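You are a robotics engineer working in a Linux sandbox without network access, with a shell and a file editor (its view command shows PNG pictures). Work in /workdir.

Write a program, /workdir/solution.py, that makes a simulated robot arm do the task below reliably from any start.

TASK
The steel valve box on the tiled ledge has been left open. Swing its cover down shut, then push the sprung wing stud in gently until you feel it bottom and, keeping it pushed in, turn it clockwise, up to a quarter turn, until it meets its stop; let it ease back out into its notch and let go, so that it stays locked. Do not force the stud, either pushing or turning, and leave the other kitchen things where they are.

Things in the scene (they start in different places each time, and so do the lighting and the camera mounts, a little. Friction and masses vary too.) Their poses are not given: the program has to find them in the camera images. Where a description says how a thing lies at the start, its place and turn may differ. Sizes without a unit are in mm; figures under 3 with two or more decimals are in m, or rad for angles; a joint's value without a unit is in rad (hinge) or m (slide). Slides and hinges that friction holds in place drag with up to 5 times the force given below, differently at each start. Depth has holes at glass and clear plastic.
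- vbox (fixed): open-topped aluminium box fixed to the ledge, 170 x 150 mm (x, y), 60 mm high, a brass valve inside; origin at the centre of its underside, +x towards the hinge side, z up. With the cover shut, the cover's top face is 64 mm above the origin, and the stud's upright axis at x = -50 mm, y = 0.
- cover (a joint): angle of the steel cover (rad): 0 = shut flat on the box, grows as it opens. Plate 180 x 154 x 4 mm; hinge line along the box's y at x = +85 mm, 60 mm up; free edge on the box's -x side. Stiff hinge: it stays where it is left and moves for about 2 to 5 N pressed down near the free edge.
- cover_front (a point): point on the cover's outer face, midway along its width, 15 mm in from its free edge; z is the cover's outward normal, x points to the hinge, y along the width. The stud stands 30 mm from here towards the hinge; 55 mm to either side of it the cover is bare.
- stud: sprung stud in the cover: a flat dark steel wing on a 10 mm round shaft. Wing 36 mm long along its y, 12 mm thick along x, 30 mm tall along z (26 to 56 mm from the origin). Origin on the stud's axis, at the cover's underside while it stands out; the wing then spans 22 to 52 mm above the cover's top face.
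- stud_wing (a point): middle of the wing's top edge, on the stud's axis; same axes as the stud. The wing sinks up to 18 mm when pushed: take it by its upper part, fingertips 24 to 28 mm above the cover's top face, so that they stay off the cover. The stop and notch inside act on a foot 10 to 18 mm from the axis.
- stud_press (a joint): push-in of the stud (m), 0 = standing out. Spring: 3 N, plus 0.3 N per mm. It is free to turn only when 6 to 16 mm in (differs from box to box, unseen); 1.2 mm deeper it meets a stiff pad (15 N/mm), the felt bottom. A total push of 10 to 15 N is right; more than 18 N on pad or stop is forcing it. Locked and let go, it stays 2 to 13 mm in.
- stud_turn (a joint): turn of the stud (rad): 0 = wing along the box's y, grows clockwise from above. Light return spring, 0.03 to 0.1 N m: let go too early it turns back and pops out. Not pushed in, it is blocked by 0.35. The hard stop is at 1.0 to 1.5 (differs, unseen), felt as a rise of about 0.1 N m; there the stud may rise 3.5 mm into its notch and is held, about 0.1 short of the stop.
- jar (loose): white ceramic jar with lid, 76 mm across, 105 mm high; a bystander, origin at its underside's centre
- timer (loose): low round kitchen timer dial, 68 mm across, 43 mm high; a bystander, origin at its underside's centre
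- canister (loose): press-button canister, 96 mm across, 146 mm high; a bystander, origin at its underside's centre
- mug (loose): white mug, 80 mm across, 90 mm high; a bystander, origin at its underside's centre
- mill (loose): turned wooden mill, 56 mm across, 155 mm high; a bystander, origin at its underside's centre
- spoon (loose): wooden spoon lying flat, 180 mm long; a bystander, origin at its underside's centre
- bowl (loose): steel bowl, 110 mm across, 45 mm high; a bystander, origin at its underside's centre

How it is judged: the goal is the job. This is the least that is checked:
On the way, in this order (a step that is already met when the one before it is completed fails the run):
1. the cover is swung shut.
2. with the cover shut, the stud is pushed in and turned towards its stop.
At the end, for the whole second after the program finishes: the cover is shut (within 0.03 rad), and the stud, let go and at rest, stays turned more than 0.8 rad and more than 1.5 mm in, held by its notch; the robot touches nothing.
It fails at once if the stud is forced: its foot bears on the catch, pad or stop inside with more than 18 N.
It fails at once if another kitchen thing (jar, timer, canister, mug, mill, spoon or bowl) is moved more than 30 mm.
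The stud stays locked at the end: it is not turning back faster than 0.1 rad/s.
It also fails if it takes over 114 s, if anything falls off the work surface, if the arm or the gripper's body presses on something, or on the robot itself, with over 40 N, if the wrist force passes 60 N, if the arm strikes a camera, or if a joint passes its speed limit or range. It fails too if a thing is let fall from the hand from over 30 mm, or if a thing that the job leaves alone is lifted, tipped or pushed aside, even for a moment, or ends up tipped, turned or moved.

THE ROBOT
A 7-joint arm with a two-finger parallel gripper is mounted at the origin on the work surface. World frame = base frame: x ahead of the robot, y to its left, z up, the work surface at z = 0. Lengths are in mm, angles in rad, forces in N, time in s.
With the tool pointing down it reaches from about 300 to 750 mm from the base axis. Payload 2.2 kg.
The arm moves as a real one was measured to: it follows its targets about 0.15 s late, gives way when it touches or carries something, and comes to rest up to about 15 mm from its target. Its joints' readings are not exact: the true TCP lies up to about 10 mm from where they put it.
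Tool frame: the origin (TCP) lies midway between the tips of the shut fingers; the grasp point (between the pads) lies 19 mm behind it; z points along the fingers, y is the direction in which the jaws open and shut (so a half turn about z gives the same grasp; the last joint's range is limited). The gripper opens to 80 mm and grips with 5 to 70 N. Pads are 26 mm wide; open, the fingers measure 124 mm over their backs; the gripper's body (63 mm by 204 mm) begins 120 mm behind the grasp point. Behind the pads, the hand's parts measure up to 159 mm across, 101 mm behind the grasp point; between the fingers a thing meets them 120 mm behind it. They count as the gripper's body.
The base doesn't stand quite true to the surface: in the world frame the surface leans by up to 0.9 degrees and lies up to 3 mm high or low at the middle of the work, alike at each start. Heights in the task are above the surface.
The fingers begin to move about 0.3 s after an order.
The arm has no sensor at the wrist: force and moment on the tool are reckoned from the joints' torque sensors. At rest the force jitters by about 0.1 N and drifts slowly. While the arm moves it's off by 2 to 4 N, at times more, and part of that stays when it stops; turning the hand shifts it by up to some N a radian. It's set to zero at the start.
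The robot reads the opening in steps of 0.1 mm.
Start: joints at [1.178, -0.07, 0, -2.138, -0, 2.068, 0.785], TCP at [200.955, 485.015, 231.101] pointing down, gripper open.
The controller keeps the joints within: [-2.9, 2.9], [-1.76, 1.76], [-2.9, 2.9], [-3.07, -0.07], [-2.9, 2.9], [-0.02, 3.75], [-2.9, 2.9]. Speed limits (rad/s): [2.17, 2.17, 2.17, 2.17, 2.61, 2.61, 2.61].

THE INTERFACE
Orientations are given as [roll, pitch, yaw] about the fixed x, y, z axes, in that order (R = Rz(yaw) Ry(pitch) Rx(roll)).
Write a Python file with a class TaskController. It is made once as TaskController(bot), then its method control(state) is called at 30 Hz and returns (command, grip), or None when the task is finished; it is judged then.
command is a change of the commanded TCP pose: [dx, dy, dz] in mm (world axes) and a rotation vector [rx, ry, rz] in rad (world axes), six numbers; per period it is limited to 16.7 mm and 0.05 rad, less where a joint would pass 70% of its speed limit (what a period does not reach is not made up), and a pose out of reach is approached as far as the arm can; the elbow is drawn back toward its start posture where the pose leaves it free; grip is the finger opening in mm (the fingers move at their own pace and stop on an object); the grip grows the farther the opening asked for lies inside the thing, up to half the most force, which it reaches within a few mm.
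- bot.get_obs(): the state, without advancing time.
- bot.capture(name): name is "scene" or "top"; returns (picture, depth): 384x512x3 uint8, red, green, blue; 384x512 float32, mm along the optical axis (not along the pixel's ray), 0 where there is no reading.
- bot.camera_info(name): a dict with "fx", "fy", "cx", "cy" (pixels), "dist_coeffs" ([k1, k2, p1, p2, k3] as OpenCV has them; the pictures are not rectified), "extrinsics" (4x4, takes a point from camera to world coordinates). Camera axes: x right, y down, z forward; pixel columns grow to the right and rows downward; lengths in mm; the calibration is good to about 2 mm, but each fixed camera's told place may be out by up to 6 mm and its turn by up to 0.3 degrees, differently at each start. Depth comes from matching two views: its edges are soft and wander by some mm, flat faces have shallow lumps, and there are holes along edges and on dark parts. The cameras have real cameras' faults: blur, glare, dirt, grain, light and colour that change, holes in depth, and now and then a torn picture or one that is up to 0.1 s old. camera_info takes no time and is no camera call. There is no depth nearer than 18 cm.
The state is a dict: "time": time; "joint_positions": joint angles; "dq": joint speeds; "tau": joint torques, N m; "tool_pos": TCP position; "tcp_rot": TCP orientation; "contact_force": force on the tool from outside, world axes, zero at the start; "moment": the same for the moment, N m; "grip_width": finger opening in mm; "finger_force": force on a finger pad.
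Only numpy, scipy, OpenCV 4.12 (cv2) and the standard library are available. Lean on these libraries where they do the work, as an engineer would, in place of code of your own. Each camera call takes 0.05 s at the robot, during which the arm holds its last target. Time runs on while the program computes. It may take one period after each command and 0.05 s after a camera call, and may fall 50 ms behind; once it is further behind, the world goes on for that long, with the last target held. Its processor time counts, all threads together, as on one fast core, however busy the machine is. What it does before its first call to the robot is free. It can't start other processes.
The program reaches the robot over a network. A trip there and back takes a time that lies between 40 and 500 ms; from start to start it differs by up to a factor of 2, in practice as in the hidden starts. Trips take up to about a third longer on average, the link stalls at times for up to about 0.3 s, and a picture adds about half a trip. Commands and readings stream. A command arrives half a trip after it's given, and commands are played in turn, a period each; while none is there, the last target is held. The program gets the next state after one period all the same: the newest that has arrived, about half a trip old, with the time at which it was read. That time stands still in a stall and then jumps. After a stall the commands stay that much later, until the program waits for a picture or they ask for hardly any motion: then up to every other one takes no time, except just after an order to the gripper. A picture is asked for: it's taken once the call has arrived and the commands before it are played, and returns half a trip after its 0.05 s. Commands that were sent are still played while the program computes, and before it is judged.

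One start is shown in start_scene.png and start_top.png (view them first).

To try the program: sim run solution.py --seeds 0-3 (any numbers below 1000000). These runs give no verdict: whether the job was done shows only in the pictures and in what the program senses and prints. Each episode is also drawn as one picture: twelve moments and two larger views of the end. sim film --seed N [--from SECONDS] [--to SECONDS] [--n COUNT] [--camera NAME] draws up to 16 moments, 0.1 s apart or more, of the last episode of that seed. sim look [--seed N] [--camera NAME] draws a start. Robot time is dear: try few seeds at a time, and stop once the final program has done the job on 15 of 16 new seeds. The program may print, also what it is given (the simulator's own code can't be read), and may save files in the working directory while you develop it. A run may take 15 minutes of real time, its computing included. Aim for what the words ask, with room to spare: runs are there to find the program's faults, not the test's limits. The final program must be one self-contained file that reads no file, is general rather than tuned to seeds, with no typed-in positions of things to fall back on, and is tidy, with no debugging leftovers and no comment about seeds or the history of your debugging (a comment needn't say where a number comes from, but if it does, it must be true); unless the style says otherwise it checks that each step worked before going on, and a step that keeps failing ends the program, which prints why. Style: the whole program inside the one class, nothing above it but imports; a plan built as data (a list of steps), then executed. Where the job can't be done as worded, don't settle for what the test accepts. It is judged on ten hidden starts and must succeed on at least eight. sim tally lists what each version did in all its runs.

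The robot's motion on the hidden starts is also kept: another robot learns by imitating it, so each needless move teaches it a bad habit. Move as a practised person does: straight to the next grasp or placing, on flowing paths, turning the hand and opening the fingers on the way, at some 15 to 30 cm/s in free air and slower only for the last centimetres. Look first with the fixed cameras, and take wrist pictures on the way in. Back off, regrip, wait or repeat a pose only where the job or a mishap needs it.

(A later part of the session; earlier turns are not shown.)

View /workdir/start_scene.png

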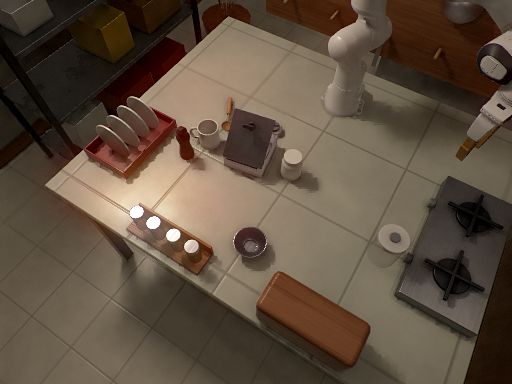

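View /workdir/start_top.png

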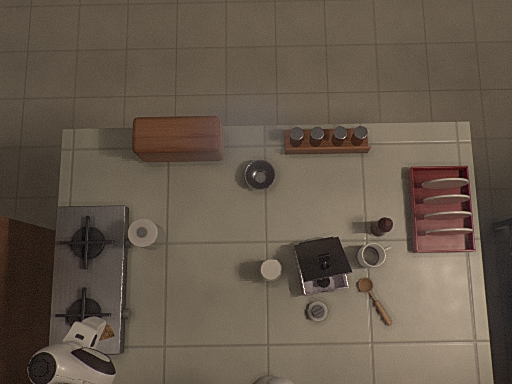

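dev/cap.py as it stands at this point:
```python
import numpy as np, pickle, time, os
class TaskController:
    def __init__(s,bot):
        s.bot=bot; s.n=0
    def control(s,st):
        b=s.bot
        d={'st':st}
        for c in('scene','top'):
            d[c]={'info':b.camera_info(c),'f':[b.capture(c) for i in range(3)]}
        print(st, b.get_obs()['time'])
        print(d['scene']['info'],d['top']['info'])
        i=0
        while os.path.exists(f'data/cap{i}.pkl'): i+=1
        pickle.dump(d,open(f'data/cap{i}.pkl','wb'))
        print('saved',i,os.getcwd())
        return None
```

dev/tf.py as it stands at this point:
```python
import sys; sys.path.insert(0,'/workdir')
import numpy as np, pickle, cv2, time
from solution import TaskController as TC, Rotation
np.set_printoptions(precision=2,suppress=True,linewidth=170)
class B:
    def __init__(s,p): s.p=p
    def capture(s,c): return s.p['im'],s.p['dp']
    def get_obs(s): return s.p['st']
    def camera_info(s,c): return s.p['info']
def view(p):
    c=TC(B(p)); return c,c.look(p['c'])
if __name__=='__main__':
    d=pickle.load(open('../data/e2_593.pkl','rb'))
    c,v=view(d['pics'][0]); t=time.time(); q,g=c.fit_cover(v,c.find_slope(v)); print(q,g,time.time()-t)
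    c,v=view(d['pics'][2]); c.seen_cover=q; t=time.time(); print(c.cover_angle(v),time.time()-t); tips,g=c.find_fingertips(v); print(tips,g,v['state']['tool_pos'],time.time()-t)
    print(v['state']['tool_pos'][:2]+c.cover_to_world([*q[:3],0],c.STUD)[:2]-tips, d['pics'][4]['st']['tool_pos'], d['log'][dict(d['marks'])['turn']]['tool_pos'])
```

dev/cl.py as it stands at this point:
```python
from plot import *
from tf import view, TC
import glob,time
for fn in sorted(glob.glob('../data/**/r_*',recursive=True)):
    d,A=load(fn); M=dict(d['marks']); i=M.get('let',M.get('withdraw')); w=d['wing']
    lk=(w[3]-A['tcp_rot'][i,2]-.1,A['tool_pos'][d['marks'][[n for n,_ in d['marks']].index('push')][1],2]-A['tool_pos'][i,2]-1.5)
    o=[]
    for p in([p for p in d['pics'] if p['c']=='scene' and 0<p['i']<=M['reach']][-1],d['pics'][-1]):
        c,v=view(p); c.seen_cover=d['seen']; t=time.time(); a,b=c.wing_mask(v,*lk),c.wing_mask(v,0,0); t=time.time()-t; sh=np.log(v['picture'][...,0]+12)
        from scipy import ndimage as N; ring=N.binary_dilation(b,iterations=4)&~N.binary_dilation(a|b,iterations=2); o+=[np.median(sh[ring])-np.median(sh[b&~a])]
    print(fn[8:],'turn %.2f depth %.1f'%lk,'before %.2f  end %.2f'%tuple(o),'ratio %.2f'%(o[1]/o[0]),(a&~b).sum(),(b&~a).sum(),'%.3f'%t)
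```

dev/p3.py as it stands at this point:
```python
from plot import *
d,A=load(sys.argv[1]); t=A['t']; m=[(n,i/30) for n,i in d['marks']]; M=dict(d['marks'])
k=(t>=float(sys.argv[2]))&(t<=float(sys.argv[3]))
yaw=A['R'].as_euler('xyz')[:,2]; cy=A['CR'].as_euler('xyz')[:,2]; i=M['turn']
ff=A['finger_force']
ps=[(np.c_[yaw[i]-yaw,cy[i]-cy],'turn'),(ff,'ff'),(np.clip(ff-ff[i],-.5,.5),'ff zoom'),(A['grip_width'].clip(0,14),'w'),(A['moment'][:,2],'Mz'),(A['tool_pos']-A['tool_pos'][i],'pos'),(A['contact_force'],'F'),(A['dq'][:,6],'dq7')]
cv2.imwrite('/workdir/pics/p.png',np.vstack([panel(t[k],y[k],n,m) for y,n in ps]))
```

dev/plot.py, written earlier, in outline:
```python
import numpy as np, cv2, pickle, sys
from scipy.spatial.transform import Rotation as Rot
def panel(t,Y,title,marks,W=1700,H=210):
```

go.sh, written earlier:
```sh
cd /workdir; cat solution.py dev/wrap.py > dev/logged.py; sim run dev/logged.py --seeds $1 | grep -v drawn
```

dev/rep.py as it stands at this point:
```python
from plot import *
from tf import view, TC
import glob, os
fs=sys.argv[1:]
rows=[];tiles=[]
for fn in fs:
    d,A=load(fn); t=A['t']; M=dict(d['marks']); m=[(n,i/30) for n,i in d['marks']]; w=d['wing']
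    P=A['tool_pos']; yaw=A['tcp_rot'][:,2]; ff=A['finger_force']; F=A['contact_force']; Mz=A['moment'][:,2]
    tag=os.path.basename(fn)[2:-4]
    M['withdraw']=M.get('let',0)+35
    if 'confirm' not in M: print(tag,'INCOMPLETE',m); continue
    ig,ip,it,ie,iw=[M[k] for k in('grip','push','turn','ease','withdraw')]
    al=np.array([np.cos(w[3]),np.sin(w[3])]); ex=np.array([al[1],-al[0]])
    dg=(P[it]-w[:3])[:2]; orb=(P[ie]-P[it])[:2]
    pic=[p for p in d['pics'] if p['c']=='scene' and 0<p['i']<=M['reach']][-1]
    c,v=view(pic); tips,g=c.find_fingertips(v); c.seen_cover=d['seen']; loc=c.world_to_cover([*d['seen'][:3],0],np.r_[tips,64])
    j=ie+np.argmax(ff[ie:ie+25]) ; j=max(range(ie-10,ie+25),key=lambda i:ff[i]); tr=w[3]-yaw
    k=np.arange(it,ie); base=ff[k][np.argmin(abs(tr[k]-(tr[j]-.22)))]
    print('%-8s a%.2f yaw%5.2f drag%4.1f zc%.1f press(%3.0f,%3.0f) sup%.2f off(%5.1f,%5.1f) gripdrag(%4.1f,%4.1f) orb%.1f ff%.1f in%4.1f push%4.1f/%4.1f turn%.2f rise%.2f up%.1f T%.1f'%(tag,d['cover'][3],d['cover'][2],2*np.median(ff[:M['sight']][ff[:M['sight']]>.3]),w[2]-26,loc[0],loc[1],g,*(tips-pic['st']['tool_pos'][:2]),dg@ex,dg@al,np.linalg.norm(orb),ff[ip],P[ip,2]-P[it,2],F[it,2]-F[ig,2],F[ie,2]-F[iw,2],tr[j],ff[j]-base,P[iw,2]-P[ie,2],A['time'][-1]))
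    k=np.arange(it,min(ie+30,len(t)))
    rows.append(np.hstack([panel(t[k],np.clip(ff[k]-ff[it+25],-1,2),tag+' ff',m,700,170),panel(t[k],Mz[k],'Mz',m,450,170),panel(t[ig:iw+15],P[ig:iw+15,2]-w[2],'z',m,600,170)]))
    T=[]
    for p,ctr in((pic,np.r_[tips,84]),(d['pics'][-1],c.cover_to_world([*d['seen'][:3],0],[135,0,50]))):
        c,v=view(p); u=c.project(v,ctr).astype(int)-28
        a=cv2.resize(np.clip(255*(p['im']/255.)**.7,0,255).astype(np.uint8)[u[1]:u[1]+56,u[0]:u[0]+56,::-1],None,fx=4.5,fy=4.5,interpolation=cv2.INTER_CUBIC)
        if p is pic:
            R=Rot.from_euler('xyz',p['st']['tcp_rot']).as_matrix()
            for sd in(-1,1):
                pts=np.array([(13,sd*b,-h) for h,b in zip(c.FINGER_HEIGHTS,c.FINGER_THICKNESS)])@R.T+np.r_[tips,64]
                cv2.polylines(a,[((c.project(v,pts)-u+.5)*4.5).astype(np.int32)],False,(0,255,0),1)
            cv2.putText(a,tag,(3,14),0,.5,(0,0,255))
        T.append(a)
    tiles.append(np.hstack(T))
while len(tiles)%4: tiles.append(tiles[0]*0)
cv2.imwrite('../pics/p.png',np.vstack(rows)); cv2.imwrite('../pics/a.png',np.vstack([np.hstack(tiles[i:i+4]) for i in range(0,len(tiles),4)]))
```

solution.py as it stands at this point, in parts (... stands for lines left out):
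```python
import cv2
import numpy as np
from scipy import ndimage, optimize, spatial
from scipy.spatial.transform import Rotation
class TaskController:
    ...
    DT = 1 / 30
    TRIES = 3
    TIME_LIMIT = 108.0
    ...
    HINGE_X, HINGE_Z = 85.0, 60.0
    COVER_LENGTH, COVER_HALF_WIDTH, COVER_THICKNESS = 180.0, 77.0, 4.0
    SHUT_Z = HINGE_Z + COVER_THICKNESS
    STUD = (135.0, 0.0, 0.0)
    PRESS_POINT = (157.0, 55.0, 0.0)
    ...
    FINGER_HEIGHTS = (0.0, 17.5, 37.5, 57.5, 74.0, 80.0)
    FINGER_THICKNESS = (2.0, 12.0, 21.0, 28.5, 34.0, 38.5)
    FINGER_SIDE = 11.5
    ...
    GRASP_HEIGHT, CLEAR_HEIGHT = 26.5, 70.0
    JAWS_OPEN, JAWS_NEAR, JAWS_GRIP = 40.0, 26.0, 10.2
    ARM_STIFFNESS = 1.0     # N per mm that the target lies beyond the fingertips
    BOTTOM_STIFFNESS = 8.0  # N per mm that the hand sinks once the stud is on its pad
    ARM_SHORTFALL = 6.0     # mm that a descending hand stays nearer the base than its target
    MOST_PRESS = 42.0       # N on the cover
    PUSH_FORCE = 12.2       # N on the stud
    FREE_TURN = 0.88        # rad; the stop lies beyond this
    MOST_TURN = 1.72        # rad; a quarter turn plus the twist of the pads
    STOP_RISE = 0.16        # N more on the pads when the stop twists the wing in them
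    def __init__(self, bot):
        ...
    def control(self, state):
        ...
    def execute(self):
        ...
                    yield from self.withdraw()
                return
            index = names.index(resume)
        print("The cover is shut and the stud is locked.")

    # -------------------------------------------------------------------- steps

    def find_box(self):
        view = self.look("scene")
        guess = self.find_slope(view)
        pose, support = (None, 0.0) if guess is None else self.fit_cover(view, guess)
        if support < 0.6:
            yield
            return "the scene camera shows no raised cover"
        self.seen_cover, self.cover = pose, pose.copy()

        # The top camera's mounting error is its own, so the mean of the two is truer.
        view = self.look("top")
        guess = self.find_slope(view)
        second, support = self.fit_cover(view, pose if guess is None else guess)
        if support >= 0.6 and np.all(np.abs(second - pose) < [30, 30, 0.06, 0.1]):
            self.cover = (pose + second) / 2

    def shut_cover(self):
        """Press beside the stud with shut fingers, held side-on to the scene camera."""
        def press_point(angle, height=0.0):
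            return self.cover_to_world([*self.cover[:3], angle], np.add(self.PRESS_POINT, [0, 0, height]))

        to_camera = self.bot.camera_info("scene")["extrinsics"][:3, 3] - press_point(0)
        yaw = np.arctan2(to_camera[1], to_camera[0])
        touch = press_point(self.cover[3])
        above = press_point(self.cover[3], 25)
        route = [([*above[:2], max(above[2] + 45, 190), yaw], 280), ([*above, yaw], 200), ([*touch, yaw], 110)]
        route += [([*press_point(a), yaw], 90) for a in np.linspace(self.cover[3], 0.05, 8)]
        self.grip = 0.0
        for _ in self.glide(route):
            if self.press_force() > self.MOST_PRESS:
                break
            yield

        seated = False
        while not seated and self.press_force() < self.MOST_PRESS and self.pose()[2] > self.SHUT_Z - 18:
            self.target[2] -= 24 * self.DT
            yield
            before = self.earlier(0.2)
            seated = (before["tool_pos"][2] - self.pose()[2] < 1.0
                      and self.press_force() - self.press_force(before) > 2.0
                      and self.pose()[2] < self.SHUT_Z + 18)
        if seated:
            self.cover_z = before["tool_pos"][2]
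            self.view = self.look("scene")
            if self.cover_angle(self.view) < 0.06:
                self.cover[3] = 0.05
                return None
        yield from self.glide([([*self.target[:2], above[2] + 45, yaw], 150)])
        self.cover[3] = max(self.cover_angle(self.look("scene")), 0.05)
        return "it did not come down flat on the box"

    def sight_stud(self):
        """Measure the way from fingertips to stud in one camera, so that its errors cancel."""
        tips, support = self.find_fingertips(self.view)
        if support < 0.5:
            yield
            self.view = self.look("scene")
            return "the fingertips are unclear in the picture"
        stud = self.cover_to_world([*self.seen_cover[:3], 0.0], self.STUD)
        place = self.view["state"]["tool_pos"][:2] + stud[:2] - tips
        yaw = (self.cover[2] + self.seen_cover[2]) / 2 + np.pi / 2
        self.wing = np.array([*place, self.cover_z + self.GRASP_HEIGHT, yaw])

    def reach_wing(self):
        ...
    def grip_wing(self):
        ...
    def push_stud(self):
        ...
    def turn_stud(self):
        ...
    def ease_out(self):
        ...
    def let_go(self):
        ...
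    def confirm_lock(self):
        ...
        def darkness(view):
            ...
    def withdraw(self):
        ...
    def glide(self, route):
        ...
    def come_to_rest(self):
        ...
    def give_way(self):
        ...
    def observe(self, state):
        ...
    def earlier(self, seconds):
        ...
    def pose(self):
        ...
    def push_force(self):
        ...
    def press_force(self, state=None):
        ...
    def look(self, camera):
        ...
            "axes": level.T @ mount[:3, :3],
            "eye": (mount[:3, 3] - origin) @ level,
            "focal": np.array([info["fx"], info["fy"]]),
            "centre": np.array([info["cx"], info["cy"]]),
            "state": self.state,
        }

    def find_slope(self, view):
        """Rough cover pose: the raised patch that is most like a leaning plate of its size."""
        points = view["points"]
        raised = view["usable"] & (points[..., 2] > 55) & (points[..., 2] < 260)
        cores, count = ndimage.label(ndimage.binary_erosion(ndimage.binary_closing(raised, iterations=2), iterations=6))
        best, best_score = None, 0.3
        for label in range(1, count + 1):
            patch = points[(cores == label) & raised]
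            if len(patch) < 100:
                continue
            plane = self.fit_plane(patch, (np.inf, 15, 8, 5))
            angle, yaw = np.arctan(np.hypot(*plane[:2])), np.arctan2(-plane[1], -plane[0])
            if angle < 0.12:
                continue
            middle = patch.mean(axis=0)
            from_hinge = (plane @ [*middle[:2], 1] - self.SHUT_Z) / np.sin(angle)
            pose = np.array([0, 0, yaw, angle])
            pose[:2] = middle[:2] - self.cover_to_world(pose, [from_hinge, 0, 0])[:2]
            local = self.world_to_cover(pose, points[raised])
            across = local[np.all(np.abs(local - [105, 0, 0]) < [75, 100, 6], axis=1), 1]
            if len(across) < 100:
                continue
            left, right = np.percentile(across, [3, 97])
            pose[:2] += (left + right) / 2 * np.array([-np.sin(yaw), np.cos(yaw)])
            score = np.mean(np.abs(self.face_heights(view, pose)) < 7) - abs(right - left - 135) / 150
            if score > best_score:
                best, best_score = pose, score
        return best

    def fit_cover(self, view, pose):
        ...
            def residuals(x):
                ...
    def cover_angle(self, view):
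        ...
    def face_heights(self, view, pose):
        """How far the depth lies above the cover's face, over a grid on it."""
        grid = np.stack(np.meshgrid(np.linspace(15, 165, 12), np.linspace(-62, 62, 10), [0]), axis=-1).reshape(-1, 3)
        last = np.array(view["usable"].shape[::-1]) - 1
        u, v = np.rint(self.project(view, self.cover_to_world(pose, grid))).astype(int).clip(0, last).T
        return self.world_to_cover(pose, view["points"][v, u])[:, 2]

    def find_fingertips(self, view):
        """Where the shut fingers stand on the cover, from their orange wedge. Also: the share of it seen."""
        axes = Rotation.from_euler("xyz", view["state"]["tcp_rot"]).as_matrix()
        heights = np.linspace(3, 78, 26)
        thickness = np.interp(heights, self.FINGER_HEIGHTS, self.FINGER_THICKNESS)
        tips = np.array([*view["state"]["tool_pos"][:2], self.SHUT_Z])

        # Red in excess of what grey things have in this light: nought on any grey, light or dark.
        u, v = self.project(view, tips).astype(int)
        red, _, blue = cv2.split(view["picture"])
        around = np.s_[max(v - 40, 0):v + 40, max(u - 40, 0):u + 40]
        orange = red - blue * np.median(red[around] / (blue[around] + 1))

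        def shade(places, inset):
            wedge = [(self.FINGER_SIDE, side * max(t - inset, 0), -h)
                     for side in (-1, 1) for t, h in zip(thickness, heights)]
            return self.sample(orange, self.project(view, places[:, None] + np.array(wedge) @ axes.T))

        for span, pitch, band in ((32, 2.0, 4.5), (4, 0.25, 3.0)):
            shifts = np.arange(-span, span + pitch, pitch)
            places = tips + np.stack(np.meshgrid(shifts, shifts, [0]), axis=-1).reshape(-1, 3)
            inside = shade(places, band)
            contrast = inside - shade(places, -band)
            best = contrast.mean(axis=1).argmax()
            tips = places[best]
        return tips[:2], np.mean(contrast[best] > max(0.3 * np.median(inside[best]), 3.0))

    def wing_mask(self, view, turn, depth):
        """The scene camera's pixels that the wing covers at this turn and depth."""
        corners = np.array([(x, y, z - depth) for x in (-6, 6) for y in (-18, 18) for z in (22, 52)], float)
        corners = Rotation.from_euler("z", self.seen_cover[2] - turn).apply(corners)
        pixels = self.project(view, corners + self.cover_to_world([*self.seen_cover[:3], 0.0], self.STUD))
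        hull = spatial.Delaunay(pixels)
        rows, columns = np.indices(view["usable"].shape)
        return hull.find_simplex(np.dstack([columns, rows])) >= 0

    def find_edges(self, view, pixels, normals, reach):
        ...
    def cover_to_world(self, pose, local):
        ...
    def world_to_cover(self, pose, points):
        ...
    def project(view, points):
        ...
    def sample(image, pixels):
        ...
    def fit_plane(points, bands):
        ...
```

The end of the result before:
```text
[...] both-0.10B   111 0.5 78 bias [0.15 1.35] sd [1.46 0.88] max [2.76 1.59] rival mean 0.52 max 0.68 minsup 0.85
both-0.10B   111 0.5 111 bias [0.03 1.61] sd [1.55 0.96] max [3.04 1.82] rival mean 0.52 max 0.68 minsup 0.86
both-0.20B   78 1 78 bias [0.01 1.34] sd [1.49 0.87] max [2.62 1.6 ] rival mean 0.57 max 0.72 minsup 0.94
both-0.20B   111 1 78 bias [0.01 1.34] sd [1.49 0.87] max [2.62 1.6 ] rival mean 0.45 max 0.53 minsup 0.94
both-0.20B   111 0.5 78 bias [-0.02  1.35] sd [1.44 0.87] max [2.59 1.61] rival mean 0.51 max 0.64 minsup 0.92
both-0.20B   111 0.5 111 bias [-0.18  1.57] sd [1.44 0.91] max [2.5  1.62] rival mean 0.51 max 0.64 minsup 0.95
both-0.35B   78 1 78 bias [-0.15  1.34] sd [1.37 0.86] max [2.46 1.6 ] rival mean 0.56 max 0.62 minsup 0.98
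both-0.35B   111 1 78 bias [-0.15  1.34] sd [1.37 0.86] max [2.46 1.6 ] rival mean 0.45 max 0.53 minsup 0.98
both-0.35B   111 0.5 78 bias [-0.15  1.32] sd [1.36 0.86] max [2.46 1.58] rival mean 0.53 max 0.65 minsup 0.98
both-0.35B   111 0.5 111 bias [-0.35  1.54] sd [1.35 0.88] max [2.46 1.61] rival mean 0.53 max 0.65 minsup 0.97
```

```bash
cd /workdir; python3 - <<'E'
s=open('solution.py').read()
def rep(a,b):
    global s
    assert s.count(a)==1,a
    s=s.replace(a,b)
def sect(a,b,new):
    global s
    i=s.index(a); j=s.index(b); s=s[:i]+new+s[j:]
sect('    def find_fingertips','    def wing_mask','''    def find_fingertips(self, view):
        """Where the shut fingers stand on the cover, by matching their wedge; None if it is unclear."""
        axes = Rotation.from_euler("xyz", view["state"]["tcp_rot"]).as_matrix()
        tips = np.array([*view["state"]["tool_pos"][:2], self.SHUT_Z])

        # The fingers are redder than grey things in this light or, lit from behind, darker.
        u, v = self.project(view, tips).astype(int)
        red, _, blue = cv2.split(view["picture"])
        around = np.s_[max(v - 40, 0):v + 40, max(u - 40, 0):u + 40]
        fingerlike = red - blue * (float(np.median(red[around] / (blue[around] + 1))) + 0.35)

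        def match(centre, span, pitch, length, band):
            shifts = np.arange(-span, span + pitch, pitch)
            places = centre + np.stack(np.meshgrid(shifts, shifts, [0]), axis=-1).reshape(-1, 3)
            heights = np.arange(3, length, 3.0)
            thickness = np.interp(heights, self.FINGER_HEIGHTS, self.FINGER_THICKNESS)
            shades = []
            for inset in (band, -band):
                wedge = np.array([(self.FINGER_SIDE, side * max(t - inset, 0), -h)
                                  for side in (-1, 1) for t, h in zip(thickness, heights)])
                shades.append(self.sample(fingerlike, self.project(view, places[:, None] + wedge @ axes.T)))
            return places, (shades[0] - shades[1]).mean(axis=1)

        places, scores = match(tips, span=32, pitch=2.0, length=112, band=4.5)
        tips = places[scores.argmax()]
        rival = scores[np.linalg.norm(places - tips, axis=1) > 12].max()
        if rival >= 0.8 * scores.max():
            return None
        places, scores = match(tips, span=4, pitch=0.25, length=80, band=3.0)
        return places[scores.argmax(), :2]

''')
rep('''        tips, support = self.find_fingertips(self.view)
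        if support < 0.5:''','''        tips = self.find_fingertips(self.view)
        if tips is None:''')
open('solution.py','w').write(s)
E
cd dev; sed -i 's/tips,g=c.find_fingertips(v)/tips,g=c.find_fingertips(v),1/' rep.py
python3 - <<'E'
exec(open('fz.py').read().split('def est')[0])
print(np.array([c.find_fingertips(v)-t for _,c,v,t in C]).T)
E
cat > cap.py <<'E'
import pickle
class TaskController:
    def __init__(s,bot): s.bot=bot
    def control(s,st):
        b=s.bot; d={'st':st}
        for c in('scene','top'): d[c]={'info':b.camera_info(c),'f':[b.capture(c)]}
        pickle.dump(d,open('data/still_%d.pkl'%(d['scene']['info']['extrinsics'][0,3]*1000),'wb'))
E
cd ..; sim run dev/cap.py --seeds 100-129 | tail -1; cd dev; cat > st.py <<'E'
from tf import *
import glob
for fn in sorted(glob.glob('../data/still*')):
    d=pickle.load(open(fn,'rb')); o=[]
    for cn in('scene','top'):
        im,dp=d[cn]['f'][0]; c,v=view(dict(im=im,dp=dp,info=d[cn]['info'],st=d['st'],c=cn)); g=c.find_slope(v)
        if g is None: print(fn,cn,'NONE'); continue
        q,s=c.fit_cover(v,g); o.append((q,s,g))
    if len(o)==2: print(fn[-11:-4],o[0][0],'sup %.2f %.2f'%(o[0][1],o[1][1]),'diff',(o[1][0]-o[0][0])*[1,1,100,100],'coarse',(o[0][2]-o[0][0])*[1,1,100,100])
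E
python3 st.py
```

```text
[[ 1.44 -0.28  1.58 -1.49  1.34  0.82  1.18 -1.99  0.44 -2.16 -0.81  0.19 -1.26  2.35  0.38 -0.79  2.45  2.95]
 [-0.02 -1.01 -1.9  -3.08 -0.54 -0.76 -2.12 -0.8  -1.45 -2.11 -0.45 -0.26 -2.52 -1.22 -1.04 -1.41 -1.38 -1.13]]
30 run
1160571 [617.51 -43.93  -0.15   0.78] sup 0.96 0.96 diff [-0.43 -2.63 -0.21  2.84] coarse [-2.25 -0.13  1.15  0.28]
1163275 [574.64 -24.7   -0.17   0.71] sup 0.82 0.93 diff [-12.35  -1.81   1.39   2.17] coarse [-1.04  1.33  3.55  0.61]
1164606 [556.47 -90.69  -0.18   0.42] sup 0.61 0.95 diff [-3.18 -4.6   0.37 -3.95] coarse [-1.34  0.27  0.25 -0.29]
1165946 [ 580.12 -130.03   -0.17    0.41] sup 0.86 0.78 diff [-9.64 19.72 -1.82  0.8 ] coarse [-2.09  0.12 -2.58 -0.79]
1168284 [541.87  96.68   0.24   0.78] sup 0.93 0.96 diff [-5.06  4.16  1.16  2.65] coarse [-2.16  0.34 -0.23  0.2 ]
1168738 [529.38 136.57   0.04   0.48] sup 0.91 0.92 diff [ 8.59  3.55  1.04 -3.13] coarse [-1.   -0.78 -1.57  0.4 ]
1170306 [614.39 104.23  -0.08   0.55] sup 0.93 0.92 diff [10.93 12.51 -1.34  1.8 ] coarse [-1.26  1.43 -3.43  1.12]
1172253 [588.35 110.32   0.15   0.74] sup 1.00 0.91 diff [ -1.41 -11.35  -0.49   1.34] coarse [-1.14  0.04 -1.9   0.63]
1173342 [503.5   81.36   0.12   0.41] sup 0.99 1.00 diff [ -2.95 -12.99   0.42   0.89] coarse [0.47 1.81 3.27 1.26]
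1174841 [ 588.4  -109.      0.3     0.64] sup 1.00 0.93 diff [12.56  3.46  0.61 -2.44] coarse [-3.32 -0.82 -2.96  0.68]
1178225 [483.75 -55.08  -0.39   0.81] sup 0.97 0.99 diff [5.   1.89 1.69 1.85] coarse [-3.28  1.16 -0.83  0.37]
1178872 [ 455.63 -158.19   -0.25    0.51] sup 0.91 0.83 diff [ 0.46 -9.63  0.01 -3.86] coarse [-7.34  3.39  0.98  0.92]
1180173 [525.49  -1.64   0.18   0.64] sup 0.99 0.89 diff [ 5.86 -5.53  1.14 -2.1 ] coarse [-3.47  1.86 -4.24  0.41]
1181348 [562.04  -6.37  -0.32   0.42] sup 1.00 0.99 diff [-5.08  3.82 -1.21  1.52] coarse [-7.61  5.21  5.74  3.07]
1181479 [ 494.65 -174.66   -0.22    0.74] sup 0.95 0.80 diff [-0.13 -4.95  0.16  0.98] coarse [-5.1   0.51 -1.82  0.31]
1182547 [504.7  -25.55  -0.09   0.58] sup 0.76 0.88 diff [ 5.65 -5.79  1.2  -5.88] coarse [-3.64 -0.27 -6.47  0.27]
1183092 [519.03  42.79  -0.49   0.83] sup 0.93 0.84 diff [ 0.67 11.21  0.95  2.33] coarse [-5.43  0.24  3.01  0.73]
1183581 [567.9  -31.91   0.09   0.7 ] sup 0.86 0.95 diff [ -2.3  -18.58  -0.2    1.34] coarse [-4.06 -0.28  0.91  1.79]
1185688 [ 587.15 -160.93    0.14    0.42] sup 0.96 0.86 diff [ -5.29 -16.07   0.05  -0.94] coarse [-4.16 -0.76  3.7   1.48]
1186724 [582.17 -17.62  -0.71   0.6 ] sup 0.72 0.88 diff [-3.33 10.41 -2.63 -0.06] coarse [-1.08  2.21 -1.98 -0.35]
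1187293 [606.78 119.69   0.3    0.53] sup 0.92 0.96 diff [-4.92 -7.86 -0.54 -1.83] coarse [-3.73 -3.41 -2.79  0.16]
1188435 [511.81 119.99   0.53   0.67] sup 0.74 0.93 diff [14.68 -7.94 -0.94  0.98] coarse [-1.44 -0.57 -1.58 -0.2 ]
1190435 [489.36 -58.9   -0.05   0.39] sup 1.00 1.00 diff [-4.58  9.53  0.43  3.11] coarse [ 3.62  4.25 10.29  0.44]
1193404 [582.11 110.28   0.32   0.6 ] sup 0.78 0.97 diff [ 1.07  4.8  -0.79  2.2 ] coarse [-1.79 -0.75 -1.59  0.9 ]
1194112 [593.21  49.38   0.08   0.71] sup 1.00 0.86 diff [-6.18  2.33  1.39  0.62] coarse [-4.08  0.96  0.75  1.28]
1195075 [622.72  44.86   0.63   0.61] sup 0.95 0.84 diff [ 5.54 -0.1  -1.75 -0.48] coarse [-2.73 -2.81  1.75  1.25]
1195423 [640.4   50.23   0.77   0.61] sup 0.92 0.88 diff [-13.27   5.41  -2.01   2.54] coarse [-5.18 -3.45 -2.89  1.13]
1196804 [467.36 -76.05  -0.24   0.65] sup 1.00 0.79 diff [13.5   4.72  0.71 -0.47] coarse [-3.86  1.05  5.96  0.5 ]
1197797 [491.96  92.41  -0.42   0.58] sup 0.88 0.88 diff [ -1.94 -13.6   -2.96  -1.04] coarse [-1.04  2.55 -3.32 -0.65]
1198503 [608.68  -0.08   0.39   0.83] sup 1.00 0.91 diff [-2.67 -1.55 -0.93  0.03] coarse [-5.65 -4.21  1.64  2.4 ]
```

```bash
cd /workdir/dev; cat > st2.py <<'E'
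from tf import *
T=[]
for n in(1164606,1182547,1186724,1188435):
    d=pickle.load(open(f'../data/still_{n}.pkl','rb')); im,dp=d['scene']['f'][0]
    c,v=view(dict(im=im,dp=dp,info=d['scene']['info'],st=d['st'],c='scene')); g=c.find_slope(v); q,s=c.fit_cover(v,g)
    print('support if misplaced:',[round(c.fit_cover(v,g+e)[1],2) for e in([35,0,0,0],[0,35,0,0],[0,0,.4,0],[30,30,0,0])])
    ce=c.project(v,c.cover_to_world(q,[90,0,0])).astype(int)-40
    a=cv2.resize(np.clip(255*(im/255.)**.7,0,255).astype(np.uint8)[ce[1]:ce[1]+80,ce[0]:ce[0]+80,::-1],None,fx=6,fy=6,interpolation=cv2.INTER_CUBIC)
    for poly in([(0,-77,0),(0,77,0),(180,77,0),(180,-77,0)],[(135+13*np.cos(t),13*np.sin(t),0) for t in np.arange(0,6.28,.3)]):
        cv2.polylines(a,[np.rint((c.project(v,c.cover_to_world(q,poly))-ce+.5)*6-.5).astype(np.int32)],True,(0,255,0),1)
    T.append(a)
cv2.imwrite('../pics/a.png',np.hstack(T))
E
python3 st2.py
```

View /workdir/pics/a.png

```text
support if misplaced: [0.0, np.float64(0.49), np.float64(0.38), np.float64(0.53)]
support if misplaced: [0.0, np.float64(0.55), np.float64(0.72), 0.0]
support if misplaced: [0.0, 0.0, np.float64(0.49), np.float64(0.62)]
support if misplaced: [0.0, np.float64(0.37), np.float64(0.61), 0.0]
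```

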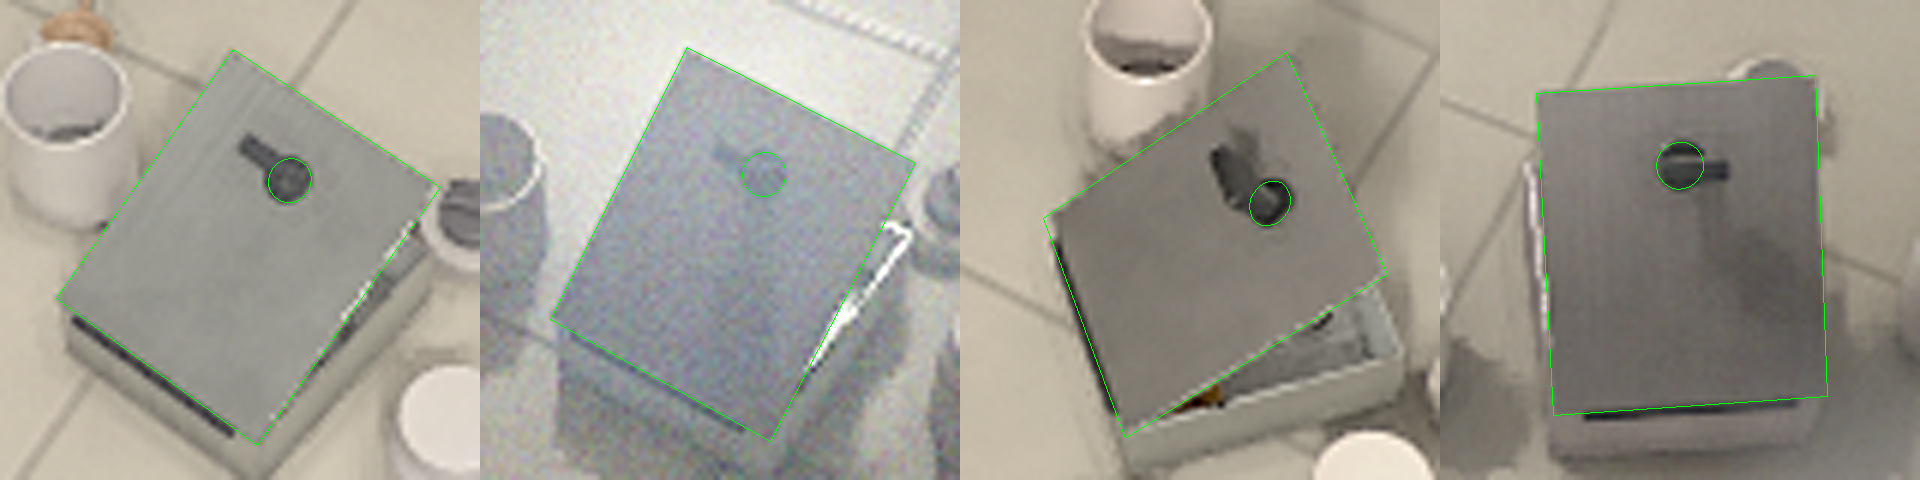

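```bash
cd /workdir; python3 - <<'E'
s=open('solution.py').read()
def sect(a,b,new):
    global s
    i=s.index(a); j=s.index(b); s=s[:i]+new+s[j:]
sect('    def find_box','    def shut_cover','''    def find_box(self):
        pose = self.find_cover(self.look("scene"))
        if pose is None:
            yield
            return "the scene camera shows no raised cover"
        self.seen_cover, self.cover = pose, pose.copy()

        # The top camera's mounting error is its own, so the mean of the two is truer.
        second = self.find_cover(self.look("top"))
        if second is not None and np.all(np.abs(second - pose) < [30, 30, 0.06, 0.1]):
            self.cover = (pose + second) / 2

''')
s=s.replace('''    def find_slope(self''','''    def find_cover(self, view):
        """The raised cover's pose; None unless depth and outline agree on it."""
        guess = self.find_slope(view)
        if guess is None:
            return None
        pose, support = self.fit_cover(view, guess)
        return pose if support > 0.45 and np.all(np.abs(pose - guess) < [16, 16, 0.22, 0.1]) else None

    def find_slope(self''')
open('solution.py','w').write(s)
E
cd dev; python3 - <<'E'
from tf import *
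import glob,subprocess,os
S={}
for fn in glob.glob('../data/still*'):
    d=pickle.load(open(fn,'rb')); S[fn[-11:-4]]=d['scene']['f'][0][0][...,::-1]
    for cn in('scene','top'):
        im,dp=d[cn]['f'][0]; c,v=view(dict(im=im,dp=dp,info=d[cn]['info'],st=d['st'],c=cn))
        if c.find_cover(v) is None: print('rejected',fn,cn)
for s in range(100,130):
    f=subprocess.run(['sim','look','--seed',str(s),'--camera','scene'],capture_output=True,text=True,cwd='/workdir').stdout.split()[-1]
    im=cv2.resize(cv2.imread(f),(512,384)); os.remove(f)
    b=min(S,key=lambda k:np.abs(S[k].astype(float)-im).mean())
    if b in('1164606','1182547','1186724','1195423','1165946'): print(s,b)
E
```

```text
103 1165946
112 1186724
122 1164606
128 1182547
129 1195423
```

```bash
cd /workdir/dev; mv ../data/r_* ../data/old/; sh go.sh 1004,112,128,129 ; python3 rep.py ../data/r_*; python3 cl.py | grep -v /
```

View /workdir/pics/a.png

```text
seed 1004: ran (23.34 s, 0.11 s of it while the program computed)
  peaks (forces smoothed over 0.04 s; joint_speed as a share of its limit): {'wrist_N': 24.72, 'joint_speed': 0.59}
  printed:
    The cover is shut and the stud is locked.
    LOG 961_968 cover [ 4.7595e+02 -1.0453e+02 -5.1000e-01  5.0000e-02] [('find', 0.0), ('shut', 0.0), ('sight', 4.9), ('reach', 4.9), ('grip', 7.0), ('push', 8.3), ('turn', 10.6), ('ease', 16.2), ('let', 17.6), ('confirm', 19.6)]
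seed 112: ran (44.48 s, 0.16 s of it while the program computed)
  peaks (forces smoothed over 0.04 s; joint_speed as a share of its limit): {'wrist_N': 21.01, 'joint_speed': 0.51}
  printed:
    Could not ease into the notch: it rose only 3.5 mm.
    Could not ease into the notch: it rose only 3.2 mm.
    Could not ease into the notch: it rose only 3.2 mm.
    Stopped: 'ease into the notch' failed 3 times.
    LOG 867_761 cover [ 5.8068e+02 -1.2560e+01 -7.2000e-01  5.0000e-02] [('find', 0.0), ('shut', 0.0), ('sight', 5.0), ('reach', 5.0), ('grip', 8.1), ('push', 9.3), ('turn', 12.2), ('ease', 21.5), ('push', 24.6), ('turn', 27.3), ('ease', 29.1), ('push', 32.1), ('turn', 34.9), ('ease', 36.5)]
seed 128: ran (26.65 s, 0.16 s of it while the program computed)
  peaks (forces smoothed over 0.04 s; joint_speed as a share of its limit): {'wrist_N': 20.4, 'joint_speed': 0.6}
  printed:
    The cover is shut and the stud is locked.
    LOG 825_759 cover [ 5.0684e+02 -2.8370e+01 -8.0000e-02  5.0000e-02] [('find', 0.0), ('shut', 0.0), ('sight', 4.7), ('reach', 4.7), ('grip', 7.0), ('push', 8.1), ('turn', 10.7), ('ease', 20.4), ('let', 21.9), ('confirm', 23.8)]
seed 129: ran (26.61 s, 0.06 s of it while the program computed)
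  peaks (forces smoothed over 0.04 s; joint_speed as a share of its limit): {'wrist_N': 21.32, 'joint_speed': 0.53}
  printed:
    The cover is shut and the stud is locked.
    LOG 954_687 cover [6.3377e+02 5.2930e+01 7.6000e-01 5.0000e-02] [('find', 0.0), ('shut', 0.0), ('sight', 4.9), ('reach', 4.9), ('grip', 9.0), ('push', 10.3), ('turn', 13.9), ('ease', 20.0), ('let', 21.3), ('confirm', 23.4)]
4 run
825_759  a0.05 yaw-0.08 drag 3.7 zc68.3 press(165, 57) sup1.00 off(-10.5,  7.8) gripdrag( 1.2,-1.7) orb1.1 ff19.1 in14.5 push12.0/11.4 turn1.53 rise0.62 up5.9 T24.7
867_761 INCOMPLETE [('find', 0.0), ('shut', 0.0), ('sight', 5.0), ('reach', 5.0), ('grip', 8.066666666666666), ('push', 9.266666666666667), ('turn', 12.2), ('ease', 21.5), ('push', 24.566666666666666), ('turn', 27.333333333333332), ('ease', 29.133333333333333), ('push', 32.13333333333333), ('turn', 34.93333333333333), ('ease', 36.46666666666667)]
954_687  a0.05 yaw 0.76 drag 3.9 zc67.2 press(161, 64) sup1.00 off( -1.8, -1.2) gripdrag(-3.6,-0.2) orb0.2 ff19.4 in15.9 push11.4/15.8 turn1.25 rise0.68 up6.0 T24.5
961_968  a0.05 yaw-0.51 drag 2.0 zc68.3 press(160, 50) sup1.00 off(  0.5,  7.5) gripdrag( 3.2,-1.3) orb1.0 ff19.6 in10.3 push11.9/14.7 turn1.14 rise0.57 up4.8 T21.0
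r_825_759.pkl turn 1.34 depth 9.1 before 0.46  end -0.00 ratio -0.00 24 47 0.004
Traceback (most recent call last):
  File "/workdir/dev/cl.py", line 9, in <module>
    c,v=view(p); c.seen_cover=d['seen']; t=time.time(); a,b=c.wing_mask(v,*lk),c.wing_mask(v,0,0); t=time.time()-t; sh=np.log(v['picture'][...,0]+12)
                                                            ~~~~~~~~~~~^^^^^^^
  File "/workdir/solution.py", line 516, in wing_mask
    corners = np.array([(x, y, z - depth) for x in (-6, 6) for y in (-18, 18) for z in (22, 52)], float)
ValueError: setting an array element with a sequence. The requested array has an inhomogeneous shape after 2 dimensions. The detected shape was (8, 3) + inhomogeneous part.
```

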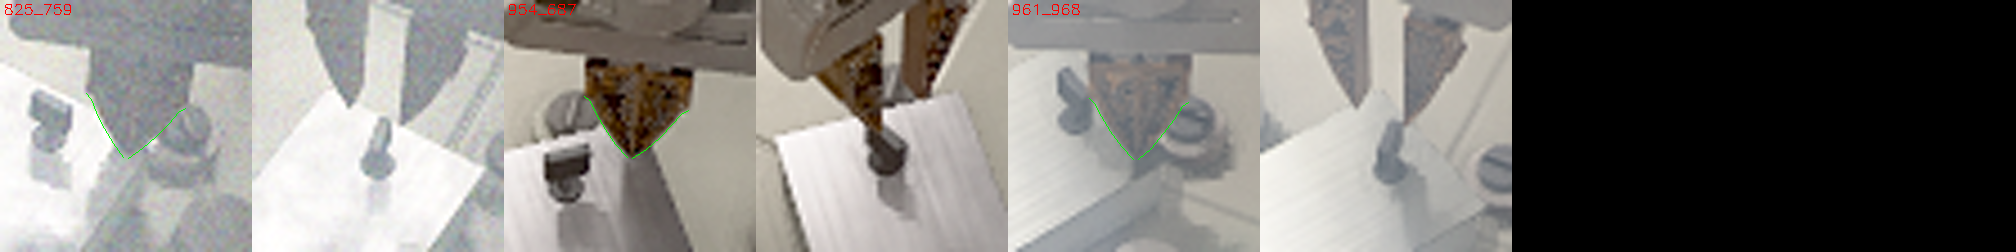

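```bash
cd /workdir/dev; python3 p3.py ../data/r_867_761.pkl 8 42 2>&1 | tail -1; python3 - <<'E'
from plot import *
import glob
np.set_printoptions(precision=1,suppress=True,linewidth=200)
for fn in sorted(glob.glob('../data/r_*')+glob.glob('../data/old/r_*')+glob.glob('../data/inj/r_x*')):
    d,A=load(fn); P=A['tool_pos']; F=A['contact_force']; ms=d['marks']; i0=[i for n,i in ms if n=='push'][0]
    for k,(n,i) in enumerate(ms):
        if n!='ease': continue
        j=ms[k+1][1] if k+1<len(ms) else i+85
        j=min(j+12,i+88); ig=dict(ms)['grip']
        print(fn[-11:-4],'depth %.1f rise %.1f cmd-meas %.1f'%(P[i0,2]-P[i,2],P[j,2]-P[i,2],A['cp'][j-14,2]-P[j,2]),'F',F[j]-F[ig],'F0',F[i]-F[ig])
E
```

View /workdir/pics/p.png

```text
inj/r_x depth 18.2 rise 2.6 cmd-meas 4.4 F [-1.  -1.7  0.7] F0 [ 0.8 -0.  11.5]
inj/r_x depth 18.3 rise 2.7 cmd-meas 4.3 F [-0.6 -2.3 -0.3] F0 [ 2.  -1.7 11.6]
inj/r_x depth 20.1 rise 6.0 cmd-meas 1.0 F [-0.8 -1.6  2.7] F0 [ 2.   0.  11.4]
608_594 depth 13.5 rise 5.3 cmd-meas 1.7 F [-4.1 -1.9  2.4] F0 [-2.4 -0.1 12.5]
671_767 depth 9.9 rise 5.6 cmd-meas 1.9 F [ 5.1 -3.4 -1. ] F0 [ 4.7 -4.3 10.1]
682_571 depth 16.7 rise 6.0 cmd-meas 1.0 F [-4.2 -2.2  2.9] F0 [-1.2 -2.3 11.6]
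687_709 depth 12.9 rise 5.7 cmd-meas 1.3 F [-0.2 -4.2  2. ] F0 [ 3.2 -2.3 10.5]
693_552 depth 9.0 rise 4.8 cmd-meas 2.5 F [-2.5 -3.   0.2] F0 [-3.9 -4.  12.6]
732_645 depth 18.3 rise 6.0 cmd-meas 1.0 F [-0.7 -2.   1.9] F0 [ 1.4 -1.7 12.1]
732_808 depth 11.0 rise 5.1 cmd-meas 1.9 F [-5.  -3.7  2.5] F0 [-3.6 -3.3 12.4]
743_837 depth 16.4 rise 5.8 cmd-meas 1.2 F [-5.  -0.7  1.8] F0 [-1.6 -1.1 10.8]
743_885 depth 14.7 rise 5.8 cmd-meas 1.2 F [-3.8  0.5  3.3] F0 [-1.5  0.7 12.9]
793_616 depth 16.4 rise 6.2 cmd-meas 0.8 F [ 0.6 -0.6  1.5] F0 [ 4.1  2.  11.8]
793_928 depth 12.9 rise 5.5 cmd-meas 1.5 F [-4.2  1.1  2.9] F0 [-2.   1.5 11.6]
804_728 depth 14.0 rise 5.7 cmd-meas 1.3 F [-4.1  3.2  2.3] F0 [-0.2  1.5 10.6]
830_925 depth 15.3 rise 5.9 cmd-meas 1.1 F [-3.9  3.3  4.4] F0 [-1.3  5.  11.5]
855_674 depth 9.1 rise 5.5 cmd-meas 1.8 F [ 1.  -1.3  0.8] F0 [-0.4 -0.3 14.9]
862_828 depth 17.1 rise 5.8 cmd-meas 1.3 F [-0.7  0.8 -0.5] F0 [-0.7 -0.2  9.5]
961_968 depth 10.6 rise 5.0 cmd-meas 2.0 F [-3.7 -0.2  1.6] F0 [-2.7  0.  11.9]
998_758 depth 13.6 rise 5.8 cmd-meas 1.2 F [-8.  -1.9  4.1] F0 [-8.3 -0.5 15.6]
825_759 depth 14.6 rise 5.7 cmd-meas 1.3 F [-1.5 -3.4  4.6] F0 [ 1.1 -1.5 11.7]
867_761 depth 12.9 rise 3.5 cmd-meas 3.5 F [-3.2 -2.8  2.6] F0 [ 0.5 -1.2 10.9]
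867_761 depth 12.8 rise 3.2 cmd-meas 3.8 F [-3.7 -1.9  1.7] F0 [-0.9 -0.8 12.4]
867_761 depth 12.8 rise 3.2 cmd-meas 3.8 F [-4.  -4.3  2.2] F0 [-0.9 -1.4 12.3]
954_687 depth 16.1 rise 6.2 cmd-meas 0.8 F [-4.1 -3.6  1.3] F0 [-3.5 -2.  13.7]
961_968 depth 10.8 rise 4.7 cmd-meas 2.3 F [-5.8 -1.2  2.9] F0 [-4.3  0.8 14.5]
```

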